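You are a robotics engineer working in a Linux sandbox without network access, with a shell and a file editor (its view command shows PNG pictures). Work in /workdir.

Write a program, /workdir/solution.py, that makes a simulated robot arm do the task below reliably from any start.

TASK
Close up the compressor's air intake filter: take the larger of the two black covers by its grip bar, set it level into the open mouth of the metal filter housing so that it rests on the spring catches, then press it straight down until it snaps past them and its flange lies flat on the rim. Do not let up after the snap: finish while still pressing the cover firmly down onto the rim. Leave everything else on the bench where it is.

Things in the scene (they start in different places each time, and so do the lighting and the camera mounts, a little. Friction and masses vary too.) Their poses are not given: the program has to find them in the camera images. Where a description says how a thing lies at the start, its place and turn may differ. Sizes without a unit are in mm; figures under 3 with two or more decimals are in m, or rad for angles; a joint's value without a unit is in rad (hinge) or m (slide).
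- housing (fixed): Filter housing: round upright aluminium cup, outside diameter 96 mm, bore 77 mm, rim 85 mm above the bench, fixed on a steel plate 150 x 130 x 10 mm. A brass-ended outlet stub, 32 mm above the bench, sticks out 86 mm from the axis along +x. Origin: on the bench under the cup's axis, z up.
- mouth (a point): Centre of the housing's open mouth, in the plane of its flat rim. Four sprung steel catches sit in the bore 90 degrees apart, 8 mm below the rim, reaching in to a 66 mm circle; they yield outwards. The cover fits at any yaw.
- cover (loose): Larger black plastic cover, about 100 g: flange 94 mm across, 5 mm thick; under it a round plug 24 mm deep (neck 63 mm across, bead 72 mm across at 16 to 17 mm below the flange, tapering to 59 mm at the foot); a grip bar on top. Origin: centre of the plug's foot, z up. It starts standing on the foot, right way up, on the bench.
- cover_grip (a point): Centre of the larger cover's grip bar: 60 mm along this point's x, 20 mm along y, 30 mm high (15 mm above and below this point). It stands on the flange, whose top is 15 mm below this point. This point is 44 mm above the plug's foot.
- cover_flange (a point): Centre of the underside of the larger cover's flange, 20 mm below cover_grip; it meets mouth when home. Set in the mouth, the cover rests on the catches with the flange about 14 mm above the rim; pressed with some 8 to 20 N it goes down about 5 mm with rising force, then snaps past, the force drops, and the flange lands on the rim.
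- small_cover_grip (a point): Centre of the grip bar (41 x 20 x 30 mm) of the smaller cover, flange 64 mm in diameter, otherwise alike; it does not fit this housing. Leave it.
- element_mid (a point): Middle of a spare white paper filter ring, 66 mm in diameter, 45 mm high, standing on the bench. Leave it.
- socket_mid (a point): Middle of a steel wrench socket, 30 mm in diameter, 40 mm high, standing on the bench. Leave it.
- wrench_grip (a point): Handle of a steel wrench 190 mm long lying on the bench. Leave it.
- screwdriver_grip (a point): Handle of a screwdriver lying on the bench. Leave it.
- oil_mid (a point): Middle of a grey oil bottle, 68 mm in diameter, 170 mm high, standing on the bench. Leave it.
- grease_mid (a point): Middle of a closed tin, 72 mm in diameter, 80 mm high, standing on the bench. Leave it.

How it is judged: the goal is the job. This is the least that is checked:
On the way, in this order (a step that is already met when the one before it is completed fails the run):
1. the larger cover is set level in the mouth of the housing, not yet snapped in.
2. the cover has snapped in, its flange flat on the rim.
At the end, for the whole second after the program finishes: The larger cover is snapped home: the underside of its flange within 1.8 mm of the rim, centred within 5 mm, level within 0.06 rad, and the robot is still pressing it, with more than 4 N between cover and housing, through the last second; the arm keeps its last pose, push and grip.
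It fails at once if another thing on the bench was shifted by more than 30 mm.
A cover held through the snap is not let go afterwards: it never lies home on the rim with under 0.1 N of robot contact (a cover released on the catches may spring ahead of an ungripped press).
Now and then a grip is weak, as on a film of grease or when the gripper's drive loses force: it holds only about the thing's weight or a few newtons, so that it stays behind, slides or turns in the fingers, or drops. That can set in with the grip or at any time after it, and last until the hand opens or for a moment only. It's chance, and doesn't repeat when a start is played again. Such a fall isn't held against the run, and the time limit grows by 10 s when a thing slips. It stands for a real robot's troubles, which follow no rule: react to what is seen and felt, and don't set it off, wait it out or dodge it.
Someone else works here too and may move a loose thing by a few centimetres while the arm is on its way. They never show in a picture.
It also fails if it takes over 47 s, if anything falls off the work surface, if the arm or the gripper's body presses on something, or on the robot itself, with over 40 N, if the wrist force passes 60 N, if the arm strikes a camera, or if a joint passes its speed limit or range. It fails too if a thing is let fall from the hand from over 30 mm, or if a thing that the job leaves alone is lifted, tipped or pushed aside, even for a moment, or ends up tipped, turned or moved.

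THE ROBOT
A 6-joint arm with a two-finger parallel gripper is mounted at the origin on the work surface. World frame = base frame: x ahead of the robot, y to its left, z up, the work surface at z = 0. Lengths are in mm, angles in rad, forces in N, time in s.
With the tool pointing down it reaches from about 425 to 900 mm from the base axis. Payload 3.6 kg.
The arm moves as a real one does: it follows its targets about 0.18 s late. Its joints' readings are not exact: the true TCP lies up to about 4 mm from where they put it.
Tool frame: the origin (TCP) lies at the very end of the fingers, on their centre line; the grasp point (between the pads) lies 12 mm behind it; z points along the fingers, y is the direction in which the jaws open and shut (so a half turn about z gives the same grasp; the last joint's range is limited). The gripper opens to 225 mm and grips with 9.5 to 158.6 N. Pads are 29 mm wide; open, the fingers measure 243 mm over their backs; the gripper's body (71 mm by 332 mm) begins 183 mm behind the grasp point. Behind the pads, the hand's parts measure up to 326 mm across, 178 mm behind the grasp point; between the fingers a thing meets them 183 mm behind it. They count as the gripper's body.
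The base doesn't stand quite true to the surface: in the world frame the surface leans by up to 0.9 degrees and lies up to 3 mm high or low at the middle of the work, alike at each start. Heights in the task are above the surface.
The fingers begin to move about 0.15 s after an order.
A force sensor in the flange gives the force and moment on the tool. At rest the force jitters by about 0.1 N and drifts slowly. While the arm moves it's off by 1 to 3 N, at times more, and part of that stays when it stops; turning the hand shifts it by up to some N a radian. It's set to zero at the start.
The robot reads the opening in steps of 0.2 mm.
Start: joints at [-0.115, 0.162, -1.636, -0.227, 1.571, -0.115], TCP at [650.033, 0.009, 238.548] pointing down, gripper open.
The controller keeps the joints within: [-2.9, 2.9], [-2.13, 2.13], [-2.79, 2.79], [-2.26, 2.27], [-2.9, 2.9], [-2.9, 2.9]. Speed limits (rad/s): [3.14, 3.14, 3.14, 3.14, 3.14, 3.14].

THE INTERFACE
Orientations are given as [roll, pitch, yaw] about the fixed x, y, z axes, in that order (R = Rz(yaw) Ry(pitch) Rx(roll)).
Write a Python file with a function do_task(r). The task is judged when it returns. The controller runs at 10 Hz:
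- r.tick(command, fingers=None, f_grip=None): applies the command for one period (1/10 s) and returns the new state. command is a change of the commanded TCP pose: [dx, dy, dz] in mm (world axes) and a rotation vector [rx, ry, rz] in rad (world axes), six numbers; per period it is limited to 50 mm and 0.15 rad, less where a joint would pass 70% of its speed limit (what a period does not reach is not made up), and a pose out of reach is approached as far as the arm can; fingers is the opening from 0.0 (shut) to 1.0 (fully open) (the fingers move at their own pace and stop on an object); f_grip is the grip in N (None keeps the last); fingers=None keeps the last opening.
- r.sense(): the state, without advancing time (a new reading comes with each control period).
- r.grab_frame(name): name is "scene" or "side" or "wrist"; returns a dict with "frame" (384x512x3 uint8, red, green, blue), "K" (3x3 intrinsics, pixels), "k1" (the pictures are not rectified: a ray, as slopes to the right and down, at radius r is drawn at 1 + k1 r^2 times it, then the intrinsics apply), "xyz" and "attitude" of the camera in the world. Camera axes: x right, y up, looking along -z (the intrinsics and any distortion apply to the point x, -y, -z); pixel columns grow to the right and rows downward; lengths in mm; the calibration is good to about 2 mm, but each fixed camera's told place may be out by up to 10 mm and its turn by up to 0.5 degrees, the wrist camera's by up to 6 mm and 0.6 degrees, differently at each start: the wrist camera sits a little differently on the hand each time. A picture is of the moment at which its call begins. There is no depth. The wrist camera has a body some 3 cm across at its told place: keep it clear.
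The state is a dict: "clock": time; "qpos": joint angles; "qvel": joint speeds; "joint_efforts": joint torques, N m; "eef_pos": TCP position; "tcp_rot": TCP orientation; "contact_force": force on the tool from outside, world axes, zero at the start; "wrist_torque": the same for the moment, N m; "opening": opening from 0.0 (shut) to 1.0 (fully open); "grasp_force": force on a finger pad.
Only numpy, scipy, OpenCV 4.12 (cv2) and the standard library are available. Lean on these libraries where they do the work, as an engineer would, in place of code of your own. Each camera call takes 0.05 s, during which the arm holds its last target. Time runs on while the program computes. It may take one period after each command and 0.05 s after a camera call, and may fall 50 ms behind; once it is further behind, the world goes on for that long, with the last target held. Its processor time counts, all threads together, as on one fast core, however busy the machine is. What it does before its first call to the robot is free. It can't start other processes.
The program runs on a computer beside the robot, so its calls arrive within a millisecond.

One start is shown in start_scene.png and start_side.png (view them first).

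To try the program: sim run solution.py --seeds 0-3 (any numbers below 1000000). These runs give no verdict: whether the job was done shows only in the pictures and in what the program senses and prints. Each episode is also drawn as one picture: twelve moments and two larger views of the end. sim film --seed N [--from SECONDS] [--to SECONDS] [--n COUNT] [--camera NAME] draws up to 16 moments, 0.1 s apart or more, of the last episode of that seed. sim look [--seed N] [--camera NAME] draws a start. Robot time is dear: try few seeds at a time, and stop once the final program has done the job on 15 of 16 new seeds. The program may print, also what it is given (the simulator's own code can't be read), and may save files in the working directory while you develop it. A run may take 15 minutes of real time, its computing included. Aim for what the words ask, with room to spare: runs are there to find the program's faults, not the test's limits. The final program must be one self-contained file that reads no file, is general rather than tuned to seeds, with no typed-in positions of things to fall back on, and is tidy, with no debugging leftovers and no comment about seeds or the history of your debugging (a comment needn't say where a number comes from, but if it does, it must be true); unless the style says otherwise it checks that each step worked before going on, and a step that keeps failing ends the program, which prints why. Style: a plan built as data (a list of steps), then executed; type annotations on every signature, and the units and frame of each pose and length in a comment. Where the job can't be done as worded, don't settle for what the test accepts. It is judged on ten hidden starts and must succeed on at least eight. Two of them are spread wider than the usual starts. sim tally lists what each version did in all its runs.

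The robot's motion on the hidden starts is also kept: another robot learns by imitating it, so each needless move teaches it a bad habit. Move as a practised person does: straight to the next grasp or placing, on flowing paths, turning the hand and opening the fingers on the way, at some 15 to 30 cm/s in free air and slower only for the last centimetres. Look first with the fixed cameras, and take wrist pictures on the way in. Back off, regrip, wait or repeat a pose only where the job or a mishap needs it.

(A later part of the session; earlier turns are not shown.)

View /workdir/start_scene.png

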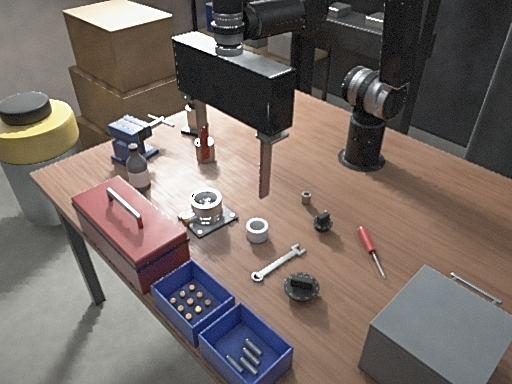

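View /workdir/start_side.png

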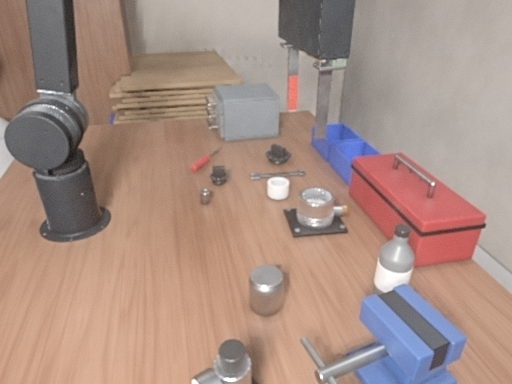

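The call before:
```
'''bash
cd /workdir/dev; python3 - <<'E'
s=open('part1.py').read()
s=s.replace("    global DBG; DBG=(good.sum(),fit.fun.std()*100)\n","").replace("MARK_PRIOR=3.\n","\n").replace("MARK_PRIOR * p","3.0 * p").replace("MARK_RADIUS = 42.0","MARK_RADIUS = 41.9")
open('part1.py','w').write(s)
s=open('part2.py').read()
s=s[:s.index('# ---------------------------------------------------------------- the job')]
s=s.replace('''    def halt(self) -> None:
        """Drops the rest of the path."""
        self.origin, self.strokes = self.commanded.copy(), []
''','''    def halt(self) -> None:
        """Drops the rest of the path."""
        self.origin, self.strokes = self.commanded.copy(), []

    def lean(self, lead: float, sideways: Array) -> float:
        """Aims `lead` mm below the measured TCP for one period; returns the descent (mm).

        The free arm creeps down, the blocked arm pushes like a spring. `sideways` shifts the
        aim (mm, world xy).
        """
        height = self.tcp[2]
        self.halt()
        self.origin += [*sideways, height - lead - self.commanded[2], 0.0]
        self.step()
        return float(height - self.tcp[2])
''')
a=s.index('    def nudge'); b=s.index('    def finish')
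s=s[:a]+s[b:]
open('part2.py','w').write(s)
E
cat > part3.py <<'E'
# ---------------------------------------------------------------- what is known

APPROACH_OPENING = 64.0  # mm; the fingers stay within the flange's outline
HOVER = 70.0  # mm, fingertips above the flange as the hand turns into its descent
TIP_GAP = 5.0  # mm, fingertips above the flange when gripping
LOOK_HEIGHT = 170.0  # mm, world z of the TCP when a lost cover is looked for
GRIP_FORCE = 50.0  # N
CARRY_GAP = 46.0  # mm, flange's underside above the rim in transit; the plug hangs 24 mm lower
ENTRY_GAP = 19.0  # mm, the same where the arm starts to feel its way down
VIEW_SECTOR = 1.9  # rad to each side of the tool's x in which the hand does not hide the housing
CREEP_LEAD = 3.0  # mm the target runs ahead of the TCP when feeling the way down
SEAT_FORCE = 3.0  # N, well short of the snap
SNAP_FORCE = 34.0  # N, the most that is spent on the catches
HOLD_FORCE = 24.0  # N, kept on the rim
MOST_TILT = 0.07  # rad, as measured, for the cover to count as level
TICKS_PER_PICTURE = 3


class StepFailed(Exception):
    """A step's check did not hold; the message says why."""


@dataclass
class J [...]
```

```text
seed 2: ran (23.63 s, 0.33 s of it while the program computed)
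  peaks (forces smoothed over 0.04 s; joint_speed as a share of its limit): {'wrist_N': 34.18, 'joint_speed': 0.54}; upsets: ['cover was moved 19 mm at 1.2 s']
  printed:
    -- survey 0.0
    choose [663.0, 180.0] 6.38
    survey [663.0, 180.0, 29.0] 108.0 [471.0, -273.0, 85.0] 1.97 [3.22, -3.28, -1.83]
    -- reach 0.33
    -- grip 2.13
    -- carry 2.73
    held 3.08 [0.51, -0.7, 6.69] 0.02 19.89 49.92
    held 3.43 [0.47, -0.73, 6.69] 0.02 19.89 49.92
    held 3.78 [0.51, -0.7, 6.74] 0.01 19.89 49.92
    held 4.13 [0.57, -0.68, 6.65] 0.02 19.89 49.92
    held 4.48 [0.57, -0.69, 6.59] 0.02 19.89 49.92
    mouth 4.48 0.54 [460.25, -291.02, 84.63] 0.37 268.99
    held 4.83 [0.55, -0.71, 6.62] 0.02 19.89 49.92
    mouth 4.83 1.22 [460.04, -290.91, 83.27] 0.93 167.83
    held 5.18 [0.54, -0.74, 6.74] 0.02 19.89 49.92
    mouth 5.18 1.01 [460.92, -290.29, 84.45] 0.67 79.01
    -- seat 5.28
      push 6.13 21.4 [-0.19, -0.21, -0.24] [0.35, -0.41, -0.65]
      push 6.23 21.02 [-0.3, -0.07, -2.62] [0.49, -0.52, 0.59]
      push 6.33 20.23 [-0.45, 0.06, -2.15] [0.68, -0.66, 0.18]
      push 6.43 19.19 [-0.35, 0.01, -1.95] [0.51, -0.67, 0.36]
      push 6.53 18.36 [-0.35, 0.03, -2.14] [0.7, -0.71, 0.41]
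      push 6.63 17.45 [-0.34, 0.02, -2.05] [-0.02, -0.51, 0.15]
      push 6.73 16.55 [-0.33, 0.03, -2.09] [0.44, -0.55, 0.24]
      push 6.83 15.65 [-0.33, 0.03, -2.07] [0.42, -0.43, 0.52]
      push 6.93 14.75 [-0.33, 0.04, -2.05] [0.44, -0.55, 0.65]
      push 7.03 13.85 [-0.32, 0.03, -2.04] [0.18, -0.29, 0.33]
      push 7.13 12.97 [-0.31, 0.05, -2.08] [0.27, -0.59, 0.48]
      push 7.23 12.18 [-0.43, 0.07, -2.17] [-0.33, 2.48, 5.14]
    held 7.28 [0.54, -0.83, 6.29] 0.02 19.89 49.93
    -- press 7.28
      push 7.38 12.02 [-0.76, 0.19, -2.38] [3.18, 7.53, 4.13] 3.0
      push 7.48 10.64 [-0.22, -0.01, -1.62] [1.87, 7.01, 3.07] 3.0
      push 7.58 9.9 [-0.17, 0.15, -2.27] [1.25, 8.28, 6.09] 3.0
      push 7.68 9.15 [-0.3, 0.49, -2.24] [0.67, 8.72, 8.92] 3.0
      push 7.78 8.52 [-0.5, 0.87, -2.38] [-0.19, 10.11, 11.7] 3.0
      push 7.88 8.06 [-0.68, 1.31, -2.54] [-3.46, 13.68, 19.83] 3.0
      push 7.98 7.54 [-0.92, 1.84, -2.76] [0.46, 10.83, 15.02] 3.28
      push 8.08 7.13 [-0.95, 2.31, -3.25] [-1.0, 12.7, 19.84] 3.66
      push 8.18 6.47 [-0.89, 2.84, -3.29] [1.02, 9.04, 15.94] 3.95
      push 8.28 5.81 [-0.73, 3.12, -3.29] [1.61, 8.46, 15.51] 3.95
      push 8.38 5.2 [-0.56, 3.38, -3.33] [1.38, 7.47, 15.45] 3.95
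      push 8.48 4.47 [-0.41, 3.46, -3.22] [1.93, 3.39, 10.33] 3.95
      push 8.58 2.57 [0.6, 2.53, -2.04] [1.2, -2.71, -0.26] 3.95
      push 8.68 1.86 [0.52, 2.37, -2.74] [1.07, -3.9, 2.12] 3.45
      push 8.78 0.6 [0.55, 1.72, -2.19] [0.61, -5.28, -1.93] 3.45
      push 8.88 -0.64 [0.66, 1.16, -1.75] [-0.03, -5.33, -1.25] 3.0
      push 8.98 -1.41 [0.32, 0.82, -2.23] [0.61, -4.84, -0.65] 3.0
      push 9.08 -2.32 [0.08, 0.57, -2.09] [0.91, -3.73, -0.66] 3.0
      push 9.18 -3.32 [0.03, 0.34, -2.0] [0.75, -3.2, -0.54] 3.0
      push 9.28 -4.28 [0.06, 0.22, -2.03] [0.46, -2.85, -0.23] 3.0
      push 9.38 -4.87 [-0.25, 0.41, -2.41] [-1.2, -0.11, 7.43] 3.0
      push 9.48 -4.95 [-0.97, 0.98, -3.26] [-2.59, 1.76, 16.31] 3.33
      push 9.58 -4.96 [-1.63, 1.55, -3.47] [-3.92, 2.93, 24.05] 3.49
      push 9.68 -4.97 [-2.03, 1.88, -3.47] [-6.13, 4.73, 29.86] 3.48
      push 9.78 -4.98 [-2.13, 1.97, -3.36] [-8.34, 5.85, 32.79] 3.37
      push 9.88 -4.97 [-2.14, 1.99, -3.2] [-8.64, 6.31, 33.35] 3.19
      push 9.98 -5.0 [-2.12, 1.97, -2.97] [-8.98, 6.24, 33.42] 3.0
      push 10.08 -4.99 [-2.14, 1.97, -2.83] [-8.64, 6.18, 33.71] 2.82
      push 10.18 -4.97 [-2.14, 1.98, -2.63] [-8.95, 5.84, 33.58] 2.62
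      push 10.28 -4.99 [-2.13, 1.98, -2.42] [-8.71, 6.38, 33.58] 2.43
      push 10.38 -4.98 [-2.13, 1.97, -2.24] [-8.88, 6.68, 33.68] 2.24
      push 10.48 -4.99 [-2.13, 1.96, -2.04] [-8.8, 6.03, 33.32] 2.04
      push 10.58 -4.98 [-2.13, 1.98, -1.87] [-8.49, 5.73, 33.29] 1.86
      push 10.68 -4.99 [-2.12, 1.98, -1.66] [-9.03, 6.11, 33.2] 1.67
      push 10.78 -4.98 [-2.14, 1.99, -1.5] [-8.78, 6.34, 33.46] 1.49
      push 10.88 -4.99 [-2.12, 1.97, -1.28] [-9.05, 5.97, 33.27] 1.3
      push 10.98 -4.98 [-2.13, 1.98, -1.13] [-8.75, 6.26, 33.36] 1.11
      push 11.08 -4.98 [-2.14, 1.97, -0.99] [-8.75, 6.04, 33.5] 1.0
      push 11.18 -4.99 [-2.12, 1.98, -0.99] [-8.64, 6.06, 33.44] 1.0
      push 11.28 -4.99 [-2.13, 1.97, -1.0] [-8.86, 6.36, 33.64] 1.0
      push 11.38 -5.0 [-2.12, 1.98, -0.99] [-8.69, 6.12, 33.33] 1.0
      push 11.48 -4.98 [-2.13, 1.98, -1.02] [-8.66, 6.25, 33.42] 1.0
      push 11.58 -4.97 [-2.14, 1.99, -1.01] [-8.48, 6.0, 33.16] 1.0
      push 11.68 -4.97 [-2.14, 1.99, -1.0] [-8.86, 5.91, 33.3] 1.0
      push 11.78 -4.98 [-2.14, 1.98, -0.99] [-8.64, 6.14, 33.43] 1.0
      push 11.88 -4.99 [-2.13, 1.97, -0.99] [-8.75, 6.04, 33.34] 1.0
      push 11.98 -5.0 [-2.13, 1.96, -0.99] [-8.77, 6.09, 33.42] 1.0
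      push 12.08 -4.98 [-2.13, 1.99, -1.02] [-8.89, 6.04, 33.72] 1.0
      push 12.18 -4.98 [-2.13, 1.96, -0.99] [-8.8, 6.18, 33.47] 1.0
      push 12.28 -4.97 [-2.15, 1.97, -1.01] [-8.84, 6.09, 33.49] 1.0
      push 12.38 -4.97 [-2.15, 1.97, -1.0] [-8.92, 5.99, 33.44] 1.0
      push 12.48 -4.97 [-2.14, 1.97, -0.99] [-8.74, 6.14, 33.44] 1.0
      push 12.58 -4.97 [-2.15, 1.98, -1.01] [-8.87, 6.04, 33.49] 1.0
      push 12.68 -4.98 [-2.13, 1.98, -0.99] [-9.04, 6.17, 33.53] 1.0
      push 12.78 -4.98 [-2.13, 1.98, -0.99] [-8.87, 6.05, 33.47] 1.0
      push 12.88 -4.99 [-2.13, 1.97, -0.99] [-8.74, 6.1, 33.47] 1.0
      push 12.98 -4.98 [-2.14, 1.99, -1.02] [-8.91, 6.06, 33.13] 1.0
      push 13.08 -4.97 [-2.14, 1.99, -1.0] [-8.66, 5.98, 33.18] 1.0
      push 13.18 -4.99 [-2.13, 1.98, -0.98] [-8.95, 6.18, 33.34] 1.0
      push 13.28 -4.98 [-2.14, 1.99, -1.01] [-8.66, 5.98, 33.46] 1.0
    FAILED the cover does not snap home
    choose [480.0, -207.0] 3.88
    -- reach 14.52
    FAILED the wrist camera does not find the cover
    choose [480.0, -207.0] 4.06
    -- reach 19.18
    FAILED the wrist camera does not find the cover
    ID a5bf56
seed 3: ran (23.82 s, 0.33 s of it while the program computed)
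  peaks (forces smoothed over 0.04 s; joint_speed as a share of its limit): {'wrist_N': 34.75, 'joint_speed': 0.51}; upsets: ['cover was moved 25 mm at 1.1 s']
  printed:
    -- survey 0.0
    mouth 0.26 0.59 [572.36, -189.18, 81.71] 0.42 204.45
    choose [609.0, 306.0] 4.77
    survey [609.0, 306.0, 29.0] 57.0 [582.0, -189.0, 85.0] 3.25 [-0.24, -1.26, 2.59]
    -- reach 0.33
    -- grip 2.38
    -- carry 2.98
    held 3.33 [-2.08, -0.9, 6.35] 0.03 19.89 49.87
    held 3.68 [-2.05, -0.89, 6.3] 0.03 19.89 49.87
    held 4.03 [-2.09, -0.84, 6.48] 0.03 19.89 49.87
    held 4.38 [-2.18, -0.8, 6.89] 0.03 19.89 49.87
    held 4.73 [-2.24, -0.73, 6.84] 0.05 19.89 49.87
    held 5.08 [-2.17, -0.76, 6.63] 0.04 19.89 49.87
    held 5.43 [-2.07, -0.8, 6.82] 0.02 19.89 49.87
    mouth 5.43 0.98 [572.57, -189.96, 82.93] 0.72 97.11
    -- seat 5.73
      push 6.58 21.61 [-0.41, 0.05, -0.16] [0.11, 0.28, -0.36]
      push 6.68 21.3 [-0.42, 0.08, -2.69] [0.07, 0.34, 0.7]
      push 6.78 20.63 [-0.59, 0.18, -2.26] [0.45, -0.11, 0.64]
      push 6.88 19.51 [-0.37, 0.08, -1.82] [0.09, -0.02, 0.15]
      push 6.98 18.74 [-0.37, 0.05, -2.21] [0.11, 0.29, 0.46]
      push 7.08 17.82 [-0.36, 0.06, -2.04] [0.22, -0.16, 0.42]
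      push 7.18 16.94 [-0.34, 0.04, -2.07] [0.27, 0.05, 0.26]
      push 7.28 16.04 [-0.32, 0.03, -2.07] [0.38, -0.45, 0.54]
      push 7.38 15.14 [-0.33, 0.03, -2.05] [0.0, -0.06, 0.32]
      push 7.48 14.24 [-0.32, 0.04, -2.07] [-0.1, -0.22, 0.24]
      push 7.58 13.31 [-0.26, 0.04, -2.04] [-0.12, -0.47, 0.35]
      push 7.68 12.38 [-0.24, 0.01, -2.03] [-0.64, 0.01, 0.84]
      push 7.78 11.6 [-0.33, 0.08, -2.14] [-2.61, -0.43, 4.04]
    held 7.83 [-2.0, -0.81, 6.96] 0.02 19.89 49.87
    -- press 7.83
      push 7.93 10.62 [-0.49, 0.21, -2.15] [-6.39, -0.74, 9.47] 3.0
      push 8.03 10.07 [-0.72, 0.36, -2.45] [-6.79, 0.34, 10.63] 3.0
      push 8.13 9.52 [-1.0, 0.57, -2.92] [-10.42, 1.25, 16.79] 3.47
      push 8.23 8.91 [-1.44, 0.72, -3.2] [-8.95, 2.23, 16.08] 3.81
      push 8.33 7.89 [-1.52, 0.69, -2.79] [-3.25, 0.22, 9.03] 3.81
      push 8.43 7.34 [-1.54, 0.69, -3.26] [-3.84, 0.86, 12.63] 3.81
      push 8.53 6.66 [-1.58, 0.67, -3.56] [-4.45, 1.78, 14.02] 4.24
      push 8.63 5.07 [-0.99, 0.39, -2.65] [-0.26, 3.94, 0.26] 4.24
      push 8.73 3.79 [-0.67, 0.38, -2.46] [1.0, -0.34, 1.88] 3.74
      push 8.83 2.86 [-0.64, 0.35, -2.31] [1.29, 0.67, 2.91] 3.24
      push 8.93 1.78 [-0.43, 0.27, -2.16] [2.59, -0.52, -0.34] 3.24
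      push 9.03 0.55 [-0.1, 0.14, -2.01] [1.51, -0.65, -1.59] 3.24
      push 9.13 -0.59 [0.09, 0.05, -1.86] [0.92, -1.15, -1.54] 3.0
      push 9.23 -1.41 [-0.06, 0.13, -2.18] [0.07, -0.08, 0.2] 3.0
      push 9.33 -2.33 [-0.18, 0.16, -2.08] [0.0, -0.18, 0.49] 3.0
      push 9.43 -3.2 [-0.26, 0.19, -2.13] [-1.49, 0.78, 5.61] 3.0
      push 9.53 -3.25 [-1.03, 0.55, -2.95] [-2.07, 1.16, 12.54] 3.0
      push 9.63 -3.31 [-1.71, 0.86, -3.17] [-3.47, 1.89, 18.26] 3.23
      push 9.73 -3.33 [-2.04, 1.04, -3.33] [-8.58, 3.99, 26.88] 3.34
      push 9.83 -3.33 [-2.15, 1.1, -3.29] [-11.9, 5.27, 31.29] 3.29
      push 9.93 -3.35 [-2.17, 1.08, -3.12] [-12.97, 5.49, 32.82] 3.14
      push 10.03 -3.35 [-2.15, 1.1, -2.96] [-12.9, 6.0, 32.48] 2.96
      push 10.13 -3.35 [-2.17, 1.1, -2.8] [-13.14, 5.7, 32.99] 2.79
      push 10.23 -3.35 [-2.17, 1.07, -2.61] [-12.95, 5.68, 32.65] 2.61
      push 10.33 -3.35 [-2.16, 1.11, -2.45] [-12.63, 6.07, 32.56] 2.44
      push 10.43 -3.34 [-2.18, 1.1, -2.28] [-12.98, 6.11, 32.64] 2.27
      push 10.53 -3.36 [-2.15, 1.09, -2.08] [-12.81, 5.89, 32.81] 2.1
      push 10.63 -3.35 [-2.17, 1.08, -1.93] [-13.13, 6.2, 32.77] 1.92
      push 10.73 -3.35 [-2.16, 1.09, -1.75] [-12.78, 5.76, 32.53] 1.75
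      push 10.83 -3.35 [-2.15, 1.09, -1.58] [-12.91, 6.01, 32.75] 1.58
      push 10.93 -3.35 [-2.17, 1.1, -1.4] [-12.76, 5.86, 32.61] 1.4
      push 11.03 -3.35 [-2.16, 1.09, -1.23] [-13.02, 5.95, 32.79] 1.23
      push 11.13 -3.35 [-2.16, 1.1, -1.05] [-12.68, 5.94, 32.65] 1.05
      push 11.23 -3.35 [-2.16, 1.1, -1.0] [-12.95, 5.51, 32.64] 1.0
      push 11.33 -3.34 [-2.17, 1.09, -1.0] [-12.78, 5.96, 32.58] 1.0
      push 11.43 -3.35 [-2.17, 1.1, -1.0] [-12.77, 5.9, 32.61] 1.0
      push 11.53 -3.35 [-2.17, 1.1, -1.0] [-13.0, 5.92, 32.64] 1.0
      push 11.63 -3.35 [-2.16, 1.09, -1.0] [-12.98, 5.92, 32.8] 1.0
      push 11.73 -3.35 [-2.16, 1.09, -1.0] [-12.82, 5.93, 32.62] 1.0
      push 11.83 -3.34 [-2.17, 1.09, -1.01] [-12.94, 5.66, 32.57] 1.0
      push 11.93 -3.35 [-2.15, 1.09, -0.99] [-12.61, 5.7, 32.47] 1.0
      push 12.03 -3.35 [-2.15, 1.11, -1.0] [-12.85, 5.75, 32.6] 1.0
      push 12.13 -3.35 [-2.17, 1.1, -1.01] [-12.82, 5.91, 32.61] 1.0
      push 12.23 -3.34 [-2.17, 1.09, -1.01] [-13.05, 5.58, 32.86] 1.0
      push 12.33 -3.36 [-2.15, 1.1, -0.98] [-12.77, 5.88, 32.53] 1.0
      push 12.43 -3.36 [-2.15, 1.08, -1.0] [-12.81, 5.96, 32.46] 1.0
      push 12.53 -3.34 [-2.16, 1.11, -1.02] [-13.01, 6.08, 32.52] 1.0
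      push 12.63 -3.35 [-2.15, 1.1, -1.0] [-12.97, 5.97, 32.6] 1.0
      push 12.73 -3.36 [-2.16, 1.08, -0.99] [-13.04, 5.8, 32.64] 1.0
      push 12.83 -3.32 [-2.18, 1.11, -1.04] [-12.86, 5.69, 32.65] 1.0
      push 12.93 -3.35 [-2.16, 1.1, -0.97] [-12.75, 6.0, 32.52] 1.0
      push 13.03 -3.36 [-2.16, 1.08, -0.99] [-12.79, 5.81, 32.58] 1.0
      push 13.13 -3.36 [-2.16, 1.11, -1.01] [-12.85, 5.75, 32.75] 1.0
      push 13.23 -3.33 [-2.17, 1.1, -1.02] [-12.91, 5.84, 32.49] 1.0
      push 13.33 -3.35 [-2.16, 1.11, -0.99] [-13.15, 5.88, 32.54] 1.0
      push 13.43 -3.35 [-2.16, 1.09, -1.0] [-12.49, 5.85, 32.35] 1.0
      push 13.53 -3.35 [-2.17, 1.09, -1.0] [-12.87, 5.91, 32.56] 1.0
      push 13.63 -3.37 [-2.16, 1.09, -0.98] [-12.82, 6.23, 32.58] 1.0
      push 13.73 -3.34 [-2.16, 1.11, -1.03] [-13.01, 5.84, 32.93] 1.0
      push 13.83 -3.34 [-2.17, 1.1, -1.0] [-12.79, 6.08, 32.7] 1.0
    FAILED the cover does not snap home
    choose [621.0, -120.0] 3.6
    -- reach 15.05
    FAILED the wrist camera does not find the cover
    choose [621.0, -120.0] 3.61
    -- reach 19.38
    FAILED the wrist camera does not find the cover
    ID 2bcd54
seed 4: ran (11.7 s, 0.2 s of it while the program computed)
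  peaks (forces smoothed over 0.04 s; joint_speed as a share of its limit): {'wrist_N': 43.57, 'joint_speed': 0.31}
  printed:
    -- survey 0.0
    mouth 0.28 0.9 [554.63, -124.17, 83.45] 0.69 156.44
    choose [414.0, 165.0] 3.86
    survey [414.0, 165.0, 29.0] 72.0 [554.63, -124.17, 83.45] 3.6 [-0.9, -1.61, -5.23]
    -- reach 0.35
    -- grip 2.3
    -- carry 2.9
    held 3.25 [-1.54, -0.71, 6.6] 0.03 19.89 17.89
    held 3.6 [-1.58, -0.71, 6.66] 0.03 19.89 17.89
    held 3.95 [-1.48, -0.63, 6.33] 0.03 19.89 17.89
    held 4.3 [-1.27, -0.5, 5.67] 0.04 19.89 17.89
    held 4.65 [-1.41, -0.47, 6.54] 0.03 19.89 17.89
    mouth 4.65 0.78 [555.22, -124.9, 82.88] 0.61 70.69
    -- seat 4.75
      push 5.6 22.06 [-0.82, 0.23, 0.12] [-0.0, 0.67, -0.39]
      push 5.7 21.74 [-0.65, 0.18, -2.68] [-0.07, 0.17, 0.48]
      push 5.8 21.26 [-0.79, 0.22, -2.46] [0.12, 0.12, 0.85]
      push 5.9 20.07 [-0.46, 0.11, -1.73] [-0.09, -0.1, 0.75]
      push 6.0 19.32 [-0.39, 0.09, -2.17] [-0.01, 0.11, 0.66]
      push 6.1 18.46 [-0.38, 0.08, -2.07] [-0.07, 0.47, 0.52]
      push 6.2 17.55 [-0.33, 0.06, -2.04] [0.21, 0.32, 0.8]
      push 6.3 16.67 [-0.32, 0.06, -2.04] [-0.09, -0.02, 0.92]
      push 6.4 15.79 [-0.32, 0.05, -2.03] [0.01, -0.38, 1.27]
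      push 6.5 14.92 [-0.3, 0.07, -2.01] [-1.17, 0.04, 1.92]
      push 6.6 14.03 [-0.26, 0.04, -1.91] [-0.38, 0.32, 1.16]
      push 6.7 13.25 [-0.32, 0.07, -2.11] [-1.32, -0.58, 2.59]
      push 6.8 12.45 [-0.38, 0.09, -1.94] [-1.03, 0.18, 2.36]
      push 6.9 11.69 [-0.42, 0.08, -2.01] [-0.69, 1.24, 3.36]
    held 6.95 [-2.93, -0.45, 6.48] 0.04 19.89 17.89
    -- press 6.95
      push 7.05 10.68 [-0.38, 0.06, -1.92] [-1.06, 1.25, 3.64] 3.0
      push 7.15 9.92 [-0.38, 0.06, -2.24] [-0.79, 0.83, 3.64] 3.0
      push 7.25 8.98 [-0.36, 0.06, -2.06] [-0.79, 1.08, 3.36] 3.0
      push 7.35 8.07 [-0.34, 0.05, -2.09] [-0.71, 1.1, 3.45] 3.0
      push 7.45 7.38 [-0.52, 0.1, -2.31] [-2.11, 2.3, 7.22] 3.0
      push 7.55 6.87 [-0.85, 0.22, -2.49] [-3.51, 3.0, 11.5] 3.0
      push 7.65 6.43 [-1.21, 0.37, -3.01] [-6.1, 4.57, 16.53] 3.45
      push 7.75 5.89 [-1.6, 0.6, -3.26] [-6.33, 5.1, 17.94] 3.8
      push 7.85 5.06 [-1.75, 0.77, -3.29] [-3.49, 3.27, 13.96] 4.12
      push 7.95 4.07 [-1.57, 0.73, -3.14] [-2.55, 4.83, 13.35] 4.12
      push 8.05 3.19 [-1.41, 0.67, -3.24] [-2.04, 4.11, 12.27] 4.12
      push 8.15 1.41 [-0.45, 0.36, -2.34] [-0.53, 2.08, 0.53] 4.12
      push 8.25 -0.14 [0.09, 0.19, -2.07] [-0.22, 0.86, 0.66] 3.62
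      push 8.35 -1.22 [0.06, 0.18, -2.04] [-0.96, 1.01, 0.17] 3.12
      push 8.45 -2.26 [0.01, 0.19, -2.07] [-0.9, 1.28, 0.15] 3.12
      push 8.55 -3.07 [-0.28, 0.3, -2.31] [-0.06, 0.43, 0.57] 3.12
< truncated lines 254-282 >
... -0.74, 7.21] 0.01 19.89 49.85
    held 5.44 [0.31, -0.74, 7.14] 0.02 19.89 49.85
    mouth 5.44 0.88 [590.04, -186.03, 82.23] 0.6 155.51
    held 5.79 [0.32, -0.75, 7.36] 0.02 19.89 49.85
    mouth 5.79 0.94 [590.14, -185.44, 82.54] 0.69 67.44
    -- seat 5.99
      push 6.84 21.87 [-0.59, 0.13, 0.03] [0.52, -0.03, -0.88]
      push 6.94 21.57 [-0.53, 0.1, -2.7] [0.28, 0.64, 0.11]
      push 7.04 21.01 [-0.69, 0.17, -2.42] [0.56, 0.8, 0.5]
      push 7.14 19.79 [-0.39, 0.04, -1.73] [0.21, 0.32, 0.1]
      push 7.24 19.03 [-0.37, 0.02, -2.23] [0.26, 0.58, 0.45]
      push 7.34 18.11 [-0.36, 0.01, -2.04] [0.06, 0.43, 0.43]
      push 7.44 17.2 [-0.32, 0.02, -2.05] [0.21, 0.21, 0.6]
      push 7.54 16.29 [-0.31, 0.01, -2.03] [0.25, 0.56, 0.55]
      push 7.64 15.4 [-0.31, 0.01, -2.06] [0.6, 0.65, 0.31]
      push 7.74 14.51 [-0.32, -0.01, -2.08] [0.1, 0.71, 0.3]
      push 7.84 13.6 [-0.31, 0.0, -2.06] [0.29, 0.26, 0.31]
      push 7.94 12.7 [-0.31, 0.01, -2.07] [0.53, 0.53, 0.51]
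      push 8.04 11.78 [-0.31, 0.02, -2.03] [0.5, 0.68, 0.7]
      push 8.14 10.93 [-0.33, 0.01, -2.08] [-0.28, 1.41, 2.05]
      push 8.24 10.22 [-0.46, 0.04, -2.09] [-1.37, 2.91, 4.98]
    held 8.29 [0.41, -0.78, 7.44] 0.03 19.89 49.86
    -- press 8.29
      push 8.39 9.51 [-0.77, 0.19, -2.36] [-3.35, 4.16, 10.6] 3.0
      push 8.49 9.08 [-1.0, 0.35, -2.58] [-4.75, 5.27, 13.1] 3.0
      push 8.59 8.51 [-1.18, 0.5, -2.84] [-4.9, 7.38, 15.14] 3.42
      push 8.69 7.89 [-1.39, 0.8, -3.17] [-2.85, 5.75, 12.1] 3.8
      push 8.79 6.95 [-1.26, 0.93, -2.86] [-1.35, 3.57, 9.96] 3.8
      push 8.89 6.28 [-1.24, 0.93, -3.12] [-3.28, 5.31, 14.54] 3.8
      push 8.99 5.59 [-1.34, 1.1, -3.11] [-2.01, 3.86, 11.75] 3.8
      push 9.09 3.84 [-0.48, 0.91, -2.04] [1.37, -0.69, 0.68] 3.8
      push 9.19 2.91 [-0.33, 0.84, -2.37] [1.61, 0.55, 3.0] 3.3
      push 9.29 1.98 [-0.3, 0.83, -2.37] [1.55, -0.04, 2.7] 3.3
      push 9.39 0.9 [-0.19, 0.8, -2.21] [2.37, -0.54, 0.89] 3.3
      push 9.49 -0.33 [0.02, 0.64, -2.07] [3.58, 0.61, -1.36] 3.3
      push 9.59 -1.38 [0.08, 0.63, -1.95] [3.12, 0.4, -0.54] 3.0
      push 9.69 -2.29 [0.04, 0.64, -2.1] [1.81, 1.26, 0.34] 3.0
      push 9.79 -3.35 [0.18, 0.62, -1.94] [0.86, 0.53, 0.53] 3.0
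      push 9.89 -3.89 [-0.23, 0.8, -2.45] [-0.3, 1.13, 5.45] 3.0
      push 9.99 -4.08 [-0.97, 1.14, -3.18] [-0.51, 1.27, 11.18] 3.37
      push 10.09 -4.11 [-1.7, 1.48, -3.6] [-5.58, 3.85, 22.2] 3.63
      push 10.19 -4.14 [-1.94, 1.57, -3.64] [-13.61, 8.06, 34.01] 3.66
      push 10.29 -4.15 [-2.01, 1.6, -3.45] [-16.57, 9.48, 37.81] 3.46
      push 10.39 -4.16 [-2.01, 1.6, -3.18] [-17.04, 9.84, 38.99] 3.19
      push 10.49 -4.16 [-2.01, 1.6, -2.89] [-17.27, 9.91, 38.82] 2.89
      push 10.59 -4.15 [-2.03, 1.59, -2.6] [-17.13, 9.84, 38.69] 2.59
      push 10.69 -4.16 [-2.01, 1.6, -2.29] [-16.91, 9.96, 38.78] 2.3
      push 10.79 -4.15 [-2.02, 1.61, -2.01] [-16.79, 9.78, 38.82] 2.0
      push 10.89 -4.14 [-2.02, 1.59, -1.71] [-17.17, 9.7, 38.84] 1.7
      push 10.99 -4.15 [-2.02, 1.61, -1.4] [-16.91, 9.51, 38.81] 1.41
      push 11.09 -4.15 [-2.02, 1.61, -1.11] [-17.12, 9.64, 38.71] 1.11
      push 11.19 -4.15 [-2.03, 1.61, -1.0] [-16.9, 9.78, 38.9] 1.0
      push 11.29 -4.14 [-2.01, 1.62, -1.01] [-17.17, 9.82, 39.2] 1.0
      push 11.39 -4.15 [-2.02, 1.61, -0.99] [-16.94, 9.83, 38.91] 1.0
      push 11.49 -4.15 [-2.02, 1.6, -1.0] [-17.09, 9.88, 38.72] 1.0
      push 11.59 -4.15 [-2.02, 1.59, -1.0] [-16.91, 9.74, 38.95] 1.0
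      push 11.69 -4.14 [-2.03, 1.6, -1.01] [-17.28, 9.65, 39.42] 1.0
      push 11.79 -4.15 [-2.02, 1.61, -0.99] [-17.27, 9.84, 38.88] 1.0
      push 11.89 -4.15 [-2.03, 1.59, -1.0] [-17.07, 9.73, 38.85] 1.0
      push 11.99 -4.15 [-2.01, 1.59, -1.0] [-17.11, 9.73, 38.86] 1.0
      push 12.09 -4.14 [-2.03, 1.6, -1.01] [-16.92, 9.77, 38.68] 1.0
      push 12.19 -4.15 [-2.02, 1.61, -0.99] [-16.83, 10.08, 38.8] 1.0
      push 12.29 -4.15 [-2.02, 1.6, -1.0] [-17.31, 9.74, 38.9] 1.0
      push 12.39 -4.12 [-2.03, 1.63, -1.02] [-16.87, 9.67, 38.81] 1.0
      push 12.49 -4.13 [-2.04, 1.6, -0.99] [-16.97, 9.71, 38.99] 1.0
      push 12.59 -4.15 [-2.02, 1.61, -0.98] [-16.8, 9.67, 38.71] 1.0
      push 12.69 -4.15 [-2.02, 1.61, -0.99] [-16.96, 9.85, 38.7] 1.0
      push 12.79 -4.16 [-2.0, 1.6, -0.99] [-17.18, 9.72, 38.49] 1.0
      push 12.89 -4.13 [-2.03, 1.61, -1.03] [-16.91, 9.89, 38.89] 1.0
      push 12.99 -4.14 [-2.03, 1.6, -0.99] [-17.18, 9.73, 38.87] 1.0
      push 13.09 -4.16 [-2.01, 1.58, -0.98] [-16.88, 9.85, 38.7] 1.0
      push 13.19 -4.16 [-2.02, 1.59, -1.01] [-17.0, 9.84, 38.84] 1.0
      push 13.29 -4.16 [-2.02, 1.6, -1.0] [-17.1, 9.66, 38.88] 1.0
      push 13.39 -4.15 [-2.02, 1.59, -1.01] [-17.07, 9.37, 38.77] 1.0
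      push 13.49 -4.14 [-2.03, 1.6, -1.01] [-17.04, 9.61, 38.63] 1.0
      push 13.59 -4.15 [-2.01, 1.59, -0.99] [-17.06, 9.88, 38.9] 1.0
      push 13.69 -4.14 [-2.02, 1.61, -1.02] [-17.27, 9.66, 38.72] 1.0
      push 13.79 -4.14 [-2.03, 1.61, -1.0] [-17.18, 9.46, 38.48] 1.0
      push 13.89 -4.16 [-2.0, 1.6, -0.98] [-17.23, 9.68, 38.68] 1.0
      push 13.99 -4.16 [-2.02, 1.6, -1.0] [-16.95, 9.95, 38.71] 1.0
      push 14.09 -4.15 [-2.03, 1.6, -1.01] [-17.0, 9.37, 38.69] 1.0
      push 14.19 -4.14 [-2.02, 1.59, -1.0] [-17.16, 9.61, 38.68] 1.0
      push 14.29 -4.13 [-2.03, 1.6, -1.01] [-17.11, 9.56, 38.6] 1.0
    FAILED the cover does not snap home
    choose [633.0, -111.0] 2.6
    -- reach 15.52
    FAILED the wrist camera does not find the cover
    choose [636.0, -111.0] 2.72
    -- reach 19.6
    FAILED the wrist camera does not find the cover
    ID 1f4e02
seed 6: stopped at 9.75 s: the force at the wrist passed 60 N (9.75 s, 0.18 s of it while the program computed)
  peaks (forces smoothed over 0.04 s; joint_speed as a share of its limit): {'wrist_N': 60.3, 'joint_speed': 0.38}
  printed:
    -- survey 0.0
    choose [423.0, 258.0] 3.87
    survey [423.0, 258.0, 29.0] 132.0 [456.0, -147.0, 85.0] 2.03 [0.59, -3.08, 3.93]
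    -- reach 0.33
    -- grip 2.73
    -- carry 3.33
    held 3.68 [0.63, -0.75, 7.37] 0.03 19.89 50.0
    held 4.03 [0.64, -0.74, 7.31] 0.03 19.89 50.0
    held 4.38 [0.68, -0.74, 7.31] 0.02 19.89 50.0
    held 4.73 [0.68, -0.76, 7.34] 0.03 19.89 50.0
    mouth 4.73 0.59 [441.24, -142.62, 82.61] 0.44 261.87
    held 5.08 [0.67, -0.77, 7.2] 0.03 19.89 50.0
    mouth 5.08 1.17 [440.49, -142.47, 82.09] 0.9 159.56
    held 5.43 [0.67, -0.79, 7.22] 0.04 19.89 50.0
    mouth 5.43 0.93 [440.49, -141.73, 83.9] 0.61 69.47
    -- seat 5.53
      push 6.38 21.82 [-0.59, 0.1, -0.04] [-0.24, 0.18, -1.07]
      push 6.48 21.47 [-0.46, 0.07, -2.65] [-0.2, -0.05, -0.6]
      push 6.58 20.84 [-0.66, 0.17, -2.37] [-0.02, -0.12, -0.27]
      push 6.68 19.69 [-0.42, 0.06, -1.85] [0.16, -0.07, -0.37]
      push 6.78 18.88 [-0.38, 0.03, -2.19] [0.01, 0.31, 0.0]
      push 6.88 17.97 [-0.37, 0.03, -2.08] [0.02, 0.19, -0.16]
      push 6.98 17.03 [-0.33, -0.0, -2.06] [0.09, 0.09, -0.16]
      push 7.08 16.12 [-0.33, -0.01, -2.09] [-0.2, -0.08, -0.18]
      push 7.18 15.2 [-0.32, -0.0, -2.09] [0.31, -0.14, -0.18]
      push 7.28 14.29 [-0.33, -0.01, -2.08] [0.21, -0.39, 0.16]
      push 7.38 13.38 [-0.32, -0.0, -2.07] [0.21, -0.09, 0.16]
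      push 7.48 12.44 [-0.28, -0.02, -2.04] [-0.01, -0.39, -0.02]
      push 7.58 11.52 [-0.28, -0.02, -2.09] [-0.12, -0.44, 0.03]
      push 7.68 10.67 [-0.35, -0.01, -2.15] [-1.29, 1.93, 3.12]
    held 7.73 [0.63, -0.83, 7.26] 0.02 19.89 50.0
    -- press 7.73
      push 7.83 9.68 [-0.51, 0.07, -2.05] [-6.71, 4.5, 11.62] 3.0
      push 7.93 9.13 [-0.83, 0.29, -2.44] [-9.15, 5.29, 15.68] 3.0
      push 8.03 8.44 [-1.22, 0.51, -2.68] [-7.03, 4.46, 12.9] 3.37
      push 8.13 7.6 [-1.31, 0.58, -2.52] [-6.5, 4.12, 13.64] 3.37
      push 8.23 6.95 [-1.45, 0.68, -2.72] [-5.31, 3.56, 13.35] 3.37
      push 8.33 6.31 [-1.51, 0.75, -2.73] [-5.56, 3.19, 13.96] 3.37
      push 8.43 5.66 [-1.58, 0.79, -2.71] [-2.64, 2.35, 10.02] 3.37
      push 8.53 4.16 [-0.67, 0.34, -1.88] [0.58, -0.64, -0.32] 3.37
      push 8.63 3.42 [-0.59, 0.28, -2.25] [0.31, 0.29, 2.85] 3.0
      push 8.73 2.62 [-0.58, 0.29, -2.2] [2.21, -0.39, 0.82] 3.0
      push 8.83 1.63 [-0.43, 0.21, -2.01] [2.39, -0.64, -0.89] 3.0
      push 8.93 0.46 [-0.07, 0.0, -1.83] [2.38, -0.06, -2.75] 3.0
      push 9.03 -0.45 [-0.06, 0.01, -2.09] [2.0, 0.43, -1.51] 3.0
      push 9.13 -1.32 [-0.2, 0.1, -2.13] [0.61, 0.13, -0.4] 3.0
      push 9.23 -2.37 [-0.11, 0.06, -1.95] [0.02, -0.43, -0.32] 3.0
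      push 9.33 -3.24 [-0.18, 0.08, -2.13] [0.29, -0.37, -0.24] 3.0
      push 9.43 -3.79 [-0.62, 0.3, -2.45] [-1.14, -0.2, 6.13] 3.0
      push 9.53 -3.88 [-1.49, 0.75, -3.27] [-2.54, 0.93, 15.73] 3.36
      push 9.63 -3.94 [-2.12, 1.07, -3.46] [-18.35, 9.28, 41.27] 3.52
      push 9.73 -3.97 [-2.31, 1.17, -3.15] [-28.31, 14.06, 55.08] 3.18
    ID b6fb9e
seed 7: ran (23.08 s, 0.33 s of it while the program computed)
  peaks (forces smoothed over 0.04 s; joint_speed as a share of its limit): {'wrist_N': 36.43, 'joint_speed': 0.56}
  printed:
    -- survey 0.0
    mouth 0.26 1.13 [576.33, -110.22, 83.93] 0.85 132.47
    choose [666.0, 252.0] 6.27
    survey [666.0, 252.0, 29.0] 90.0 [576.33, -110.22, 83.93] 4.08 [0.93, -0.7, 0.81]
    -- reach 0.34
    -- grip 2.39
    -- carry 2.99
    held 3.34 [0.36, -1.11, 8.0] 0.03 19.89 23.5
    held 3.69 [0.36, -1.12, 8.09] 0.02 19.89 23.5
    held 4.04 [0.4, -1.1, 8.05] 0.01 19.89 23.5
    held 4.39 [0.38, -1.1, 8.12] 0.02 19.89 23.5
    held 4.74 [0.39, -1.12, 8.05] 0.02 19.89 23.5
    mouth 4.74 1.24 [579.81, -108.41, 83.17] 0.92 116.61
    -- seat 5.04
      push 5.89 21.7 [-0.18, -0.12, -0.01] [0.22, 0.1, -0.34]
      push 5.99 21.35 [-0.24, -0.07, -2.65] [0.13, -0.13, 0.88]
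      push 6.09 20.7 [-0.55, 0.05, -2.27] [0.28, -0.09, 0.52]
      push 6.19 19.56 [-0.32, -0.03, -1.81] [0.16, 0.05, 0.38]
      push 6.29 18.77 [-0.33, -0.02, -2.17] [-0.12, 0.11, 0.91]
      push 6.39 17.87 [-0.33, -0.01, -2.01] [0.09, 0.13, 0.8]
      push 6.49 16.98 [-0.31, -0.01, -2.03] [0.11, 0.31, 0.98]
      push 6.59 16.1 [-0.31, 0.01, -2.02] [0.34, -0.05, 0.7]
      push 6.69 15.22 [-0.31, -0.02, -2.05] [0.41, 0.14, 0.84]
      push 6.79 14.32 [-0.3, -0.01, -2.01] [0.24, -0.03, 0.78]
      push 6.89 13.45 [-0.31, -0.01, -2.06] [0.53, -0.11, 0.54]
      push 6.99 12.58 [-0.32, 0.01, -2.07] [0.29, -0.48, 0.74]
      push 7.09 11.77 [-0.41, 0.01, -2.12] [-0.23, 0.95, 2.31]
      push 7.19 10.96 [-0.43, 0.03, -1.96] [-0.05, 0.75, 2.84]
      push 7.29 10.19 [-0.42, 0.04, -1.95] [-0.8, 0.53, 3.69]
    held 7.34 [-0.63, -1.11, 7.1] 0.02 19.89 23.5
    -- press 7.34
      push 7.44 10.14 [-0.43, 0.04, -2.0] [-0.78, 0.2, 3.77] 3.0
      push 7.54 9.38 [-0.43, 0.04, -2.24] [-0.74, -0.07, 4.1] 3.0
      push 7.64 8.46 [-0.42, 0.03, -2.07] [-0.09, 0.19, 3.71] 3.0
      push 7.74 7.58 [-0.4, 0.03, -2.12] [-0.34, -0.01, 3.59] 3.0
      push 7.84 6.68 [-0.38, 0.03, -2.1] [-1.03, -0.26, 4.83] 3.0
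      push 7.94 6.1 [-0.64, 0.13, -2.42] [-2.55, -0.28, 9.32] 3.0
      push 8.04 5.65 [-1.03, 0.25, -3.04] [-3.77, 0.37, 13.51] 3.49
      push 8.14 5.13 [-1.43, 0.35, -3.38] [-6.47, 1.72, 18.45] 3.9
      push 8.24 4.49 [-1.77, 0.49, -3.57] [-7.72, 0.16, 19.59] 4.21
      push 8.34 3.65 [-1.7, 0.46, -3.38] [-5.07, -0.58, 16.42] 4.21
      push 8.44 2.75 [-1.58, 0.43, -3.32] [-3.57, 0.66, 15.3] 4.21
      push 8.54 1.91 [-1.55, 0.38, -3.37] [-2.74, 0.75, 13.1] 4.21
      push 8.64 0.03 [-0.42, 0.52, -2.33] [0.34, -4.2, -2.29] 4.21
      push 8.74 -1.65 [0.31, 0.54, -2.04] [-0.49, -2.47, -0.54] 3.71
      push 8.84 -2.75 [0.28, 0.53, -2.12] [-0.59, -1.12, -0.03] 3.21
      push 8.94 -3.8 [0.15, 0.52, -2.16] [-0.66, 1.37, 0.73] 3.21
      push 9.04 -4.8 [0.02, 0.51, -2.21] [0.26, 2.5, 0.58] 3.21
      push 9.14 -5.84 [-0.01, 0.54, -2.18] [-0.03, 1.81, 0.05] 3.21
      push 9.24 -6.49 [-0.39, 0.63, -2.56] [-2.02, 1.39, 7.91] 3.21
      push 9.34 -6.62 [-1.3, 0.65, -3.09] [-3.5, 2.02, 14.55] 3.21
      push 9.44 -6.82 [-1.76, 0.74, -3.2] [-7.72, 2.03, 21.29] 3.4
      push 9.54 -7.07 [-1.95, 0.83, -3.21] [-11.07, 2.71, 27.27] 3.46
      push 9.64 -7.23 [-2.04, 0.86, -3.23] [-12.78, 3.24, 30.25] 3.39
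      push 9.74 -7.33 [-2.11, 0.88, -3.17] [-13.11, 3.27, 31.27] 3.27
      push 9.84 -7.37 [-2.15, 0.91, -3.08] [-15.13, 3.26, 33.94] 3.12
      push 9.94 -7.4 [-2.13, 0.9, -2.9] [-15.37, 3.68, 34.1] 2.92
      push 10.04 -7.38 [-2.14, 0.89, -2.73] [-15.08, 3.51, 34.03] 2.72
      push 10.14 -7.39 [-2.13, 0.89, -2.51] [-15.45, 3.5, 34.02] 2.52
      push 10.24 -7.37 [-2.15, 0.89, -2.34] [-15.0, 3.32, 34.21] 2.32
      push 10.34 -7.36 [-2.15, 0.91, -2.12] [-15.29, 3.48, 34.26] 2.12
      push 10.44 -7.39 [-2.14, 0.9, -1.89] [-15.43, 3.53, 33.99] 1.91
      push 10.54 -7.37 [-2.14, 0.89, -1.72] [-15.4, 3.38, 34.15] 1.71
      push 10.64 -7.38 [-2.15, 0.89, -1.5] [-15.06, 3.34, 33.9] 1.51
      push 10.74 -7.37 [-2.13, 0.89, -1.32] [-15.0, 3.54, 34.07] 1.31
      push 10.84 -7.38 [-2.15, 0.9, -1.1] [-15.38, 3.35, 33.98] 1.11
      push 10.94 -7.37 [-2.15, 0.9, -1.01] [-15.11, 3.37, 33.98] 1.0
      push 11.04 -7.38 [-2.14, 0.9, -1.0] [-15.51, 3.41, 33.84] 1.0
      push 11.14 -7.36 [-2.17, 0.89, -1.02] [-14.76, 3.41, 33.66] 1.0
      push 11.24 -7.36 [-2.15, 0.9, -1.0] [-14.97, 3.22, 34.03] 1.0
      push 11.34 -7.38 [-2.14, 0.9, -0.98] [-15.01, 3.39, 34.3] 1.0
      push 11.44 -7.38 [-2.14, 0.9, -1.0] [-15.28, 3.44, 33.94] 1.0
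      push 11.54 -7.39 [-2.14, 0.89, -0.99] [-15.17, 3.44, 33.82] 1.0
      push 11.64 -7.35 [-2.16, 0.9, -1.03] [-14.93, 3.56, 34.15] 1.0
      push 11.74 -7.39 [-2.13, 0.9, -0.96] [-15.46, 3.39, 33.78] 1.0
      push 11.84 -7.36 [-2.16, 0.9, -1.03] [-15.02, 3.18, 34.08] 1.0
      push 11.94 -7.37 [-2.15, 0.9, -0.99] [-15.15, 3.23, 34.0] 1.0
      push 12.04 -7.37 [-2.14, 0.9, -1.0] [-15.14, 3.54, 33.75] 1.0
      push 12.14 -7.39 [-2.12, 0.89, -0.98] [-15.31, 3.51, 33.89] 1.0
      push 12.24 -7.38 [-2.13, 0.9, -1.0] [-15.12, 3.44, 33.94] 1.0
      push 12.34 -7.36 [-2.15, 0.91, -1.02] [-15.1, 3.63, 33.9] 1.0
      push 12.44 -7.39 [-2.12, 0.89, -0.97] [-15.16, 3.47, 33.89] 1.0
      push 12.54 -7.38 [-2.14, 0.9, -1.01] [-15.28, 3.28, 33.82] 1.0
      push 12.64 -7.36 [-2.15, 0.9, -1.02] [-15.11, 3.52, 34.01] 1.0
      push 12.74 -7.37 [-2.14, 0.89, -0.99] [-15.0, 3.48, 34.12] 1.0
      push 12.84 -7.39 [-2.13, 0.9, -0.98] [-14.97, 3.46, 34.05] 1.0
      push 12.94 -7.37 [-2.15, 0.91, -1.03] [-15.12, 3.27, 33.9] 1.0
      push 13.04 -7.39 [-2.14, 0.9, -0.98] [-15.11, 3.48, 34.04] 1.0
      push 13.14 -7.38 [-2.14, 0.91, -1.01] [-15.08, 3.47, 33.76] 1.0
      push 13.24 -7.36 [-2.16, 0.9, -1.02] [-15.01, 3.2, 34.26] 1.0
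      push 13.34 -7.38 [-2.14, 0.9, -0.98] [-15.17, 3.33, 33.98] 1.0
    FAILED the cover does not snap home
    choose [519.0, -168.0] 3.07
    -- reach 14.57
    FAILED the wrist camera does not find the cover
    choose [519.0, -168.0] 3.2
    -- reach 18.63
    FAILED the wrist camera does not find the cover
    ID fa03bf
6 run
```

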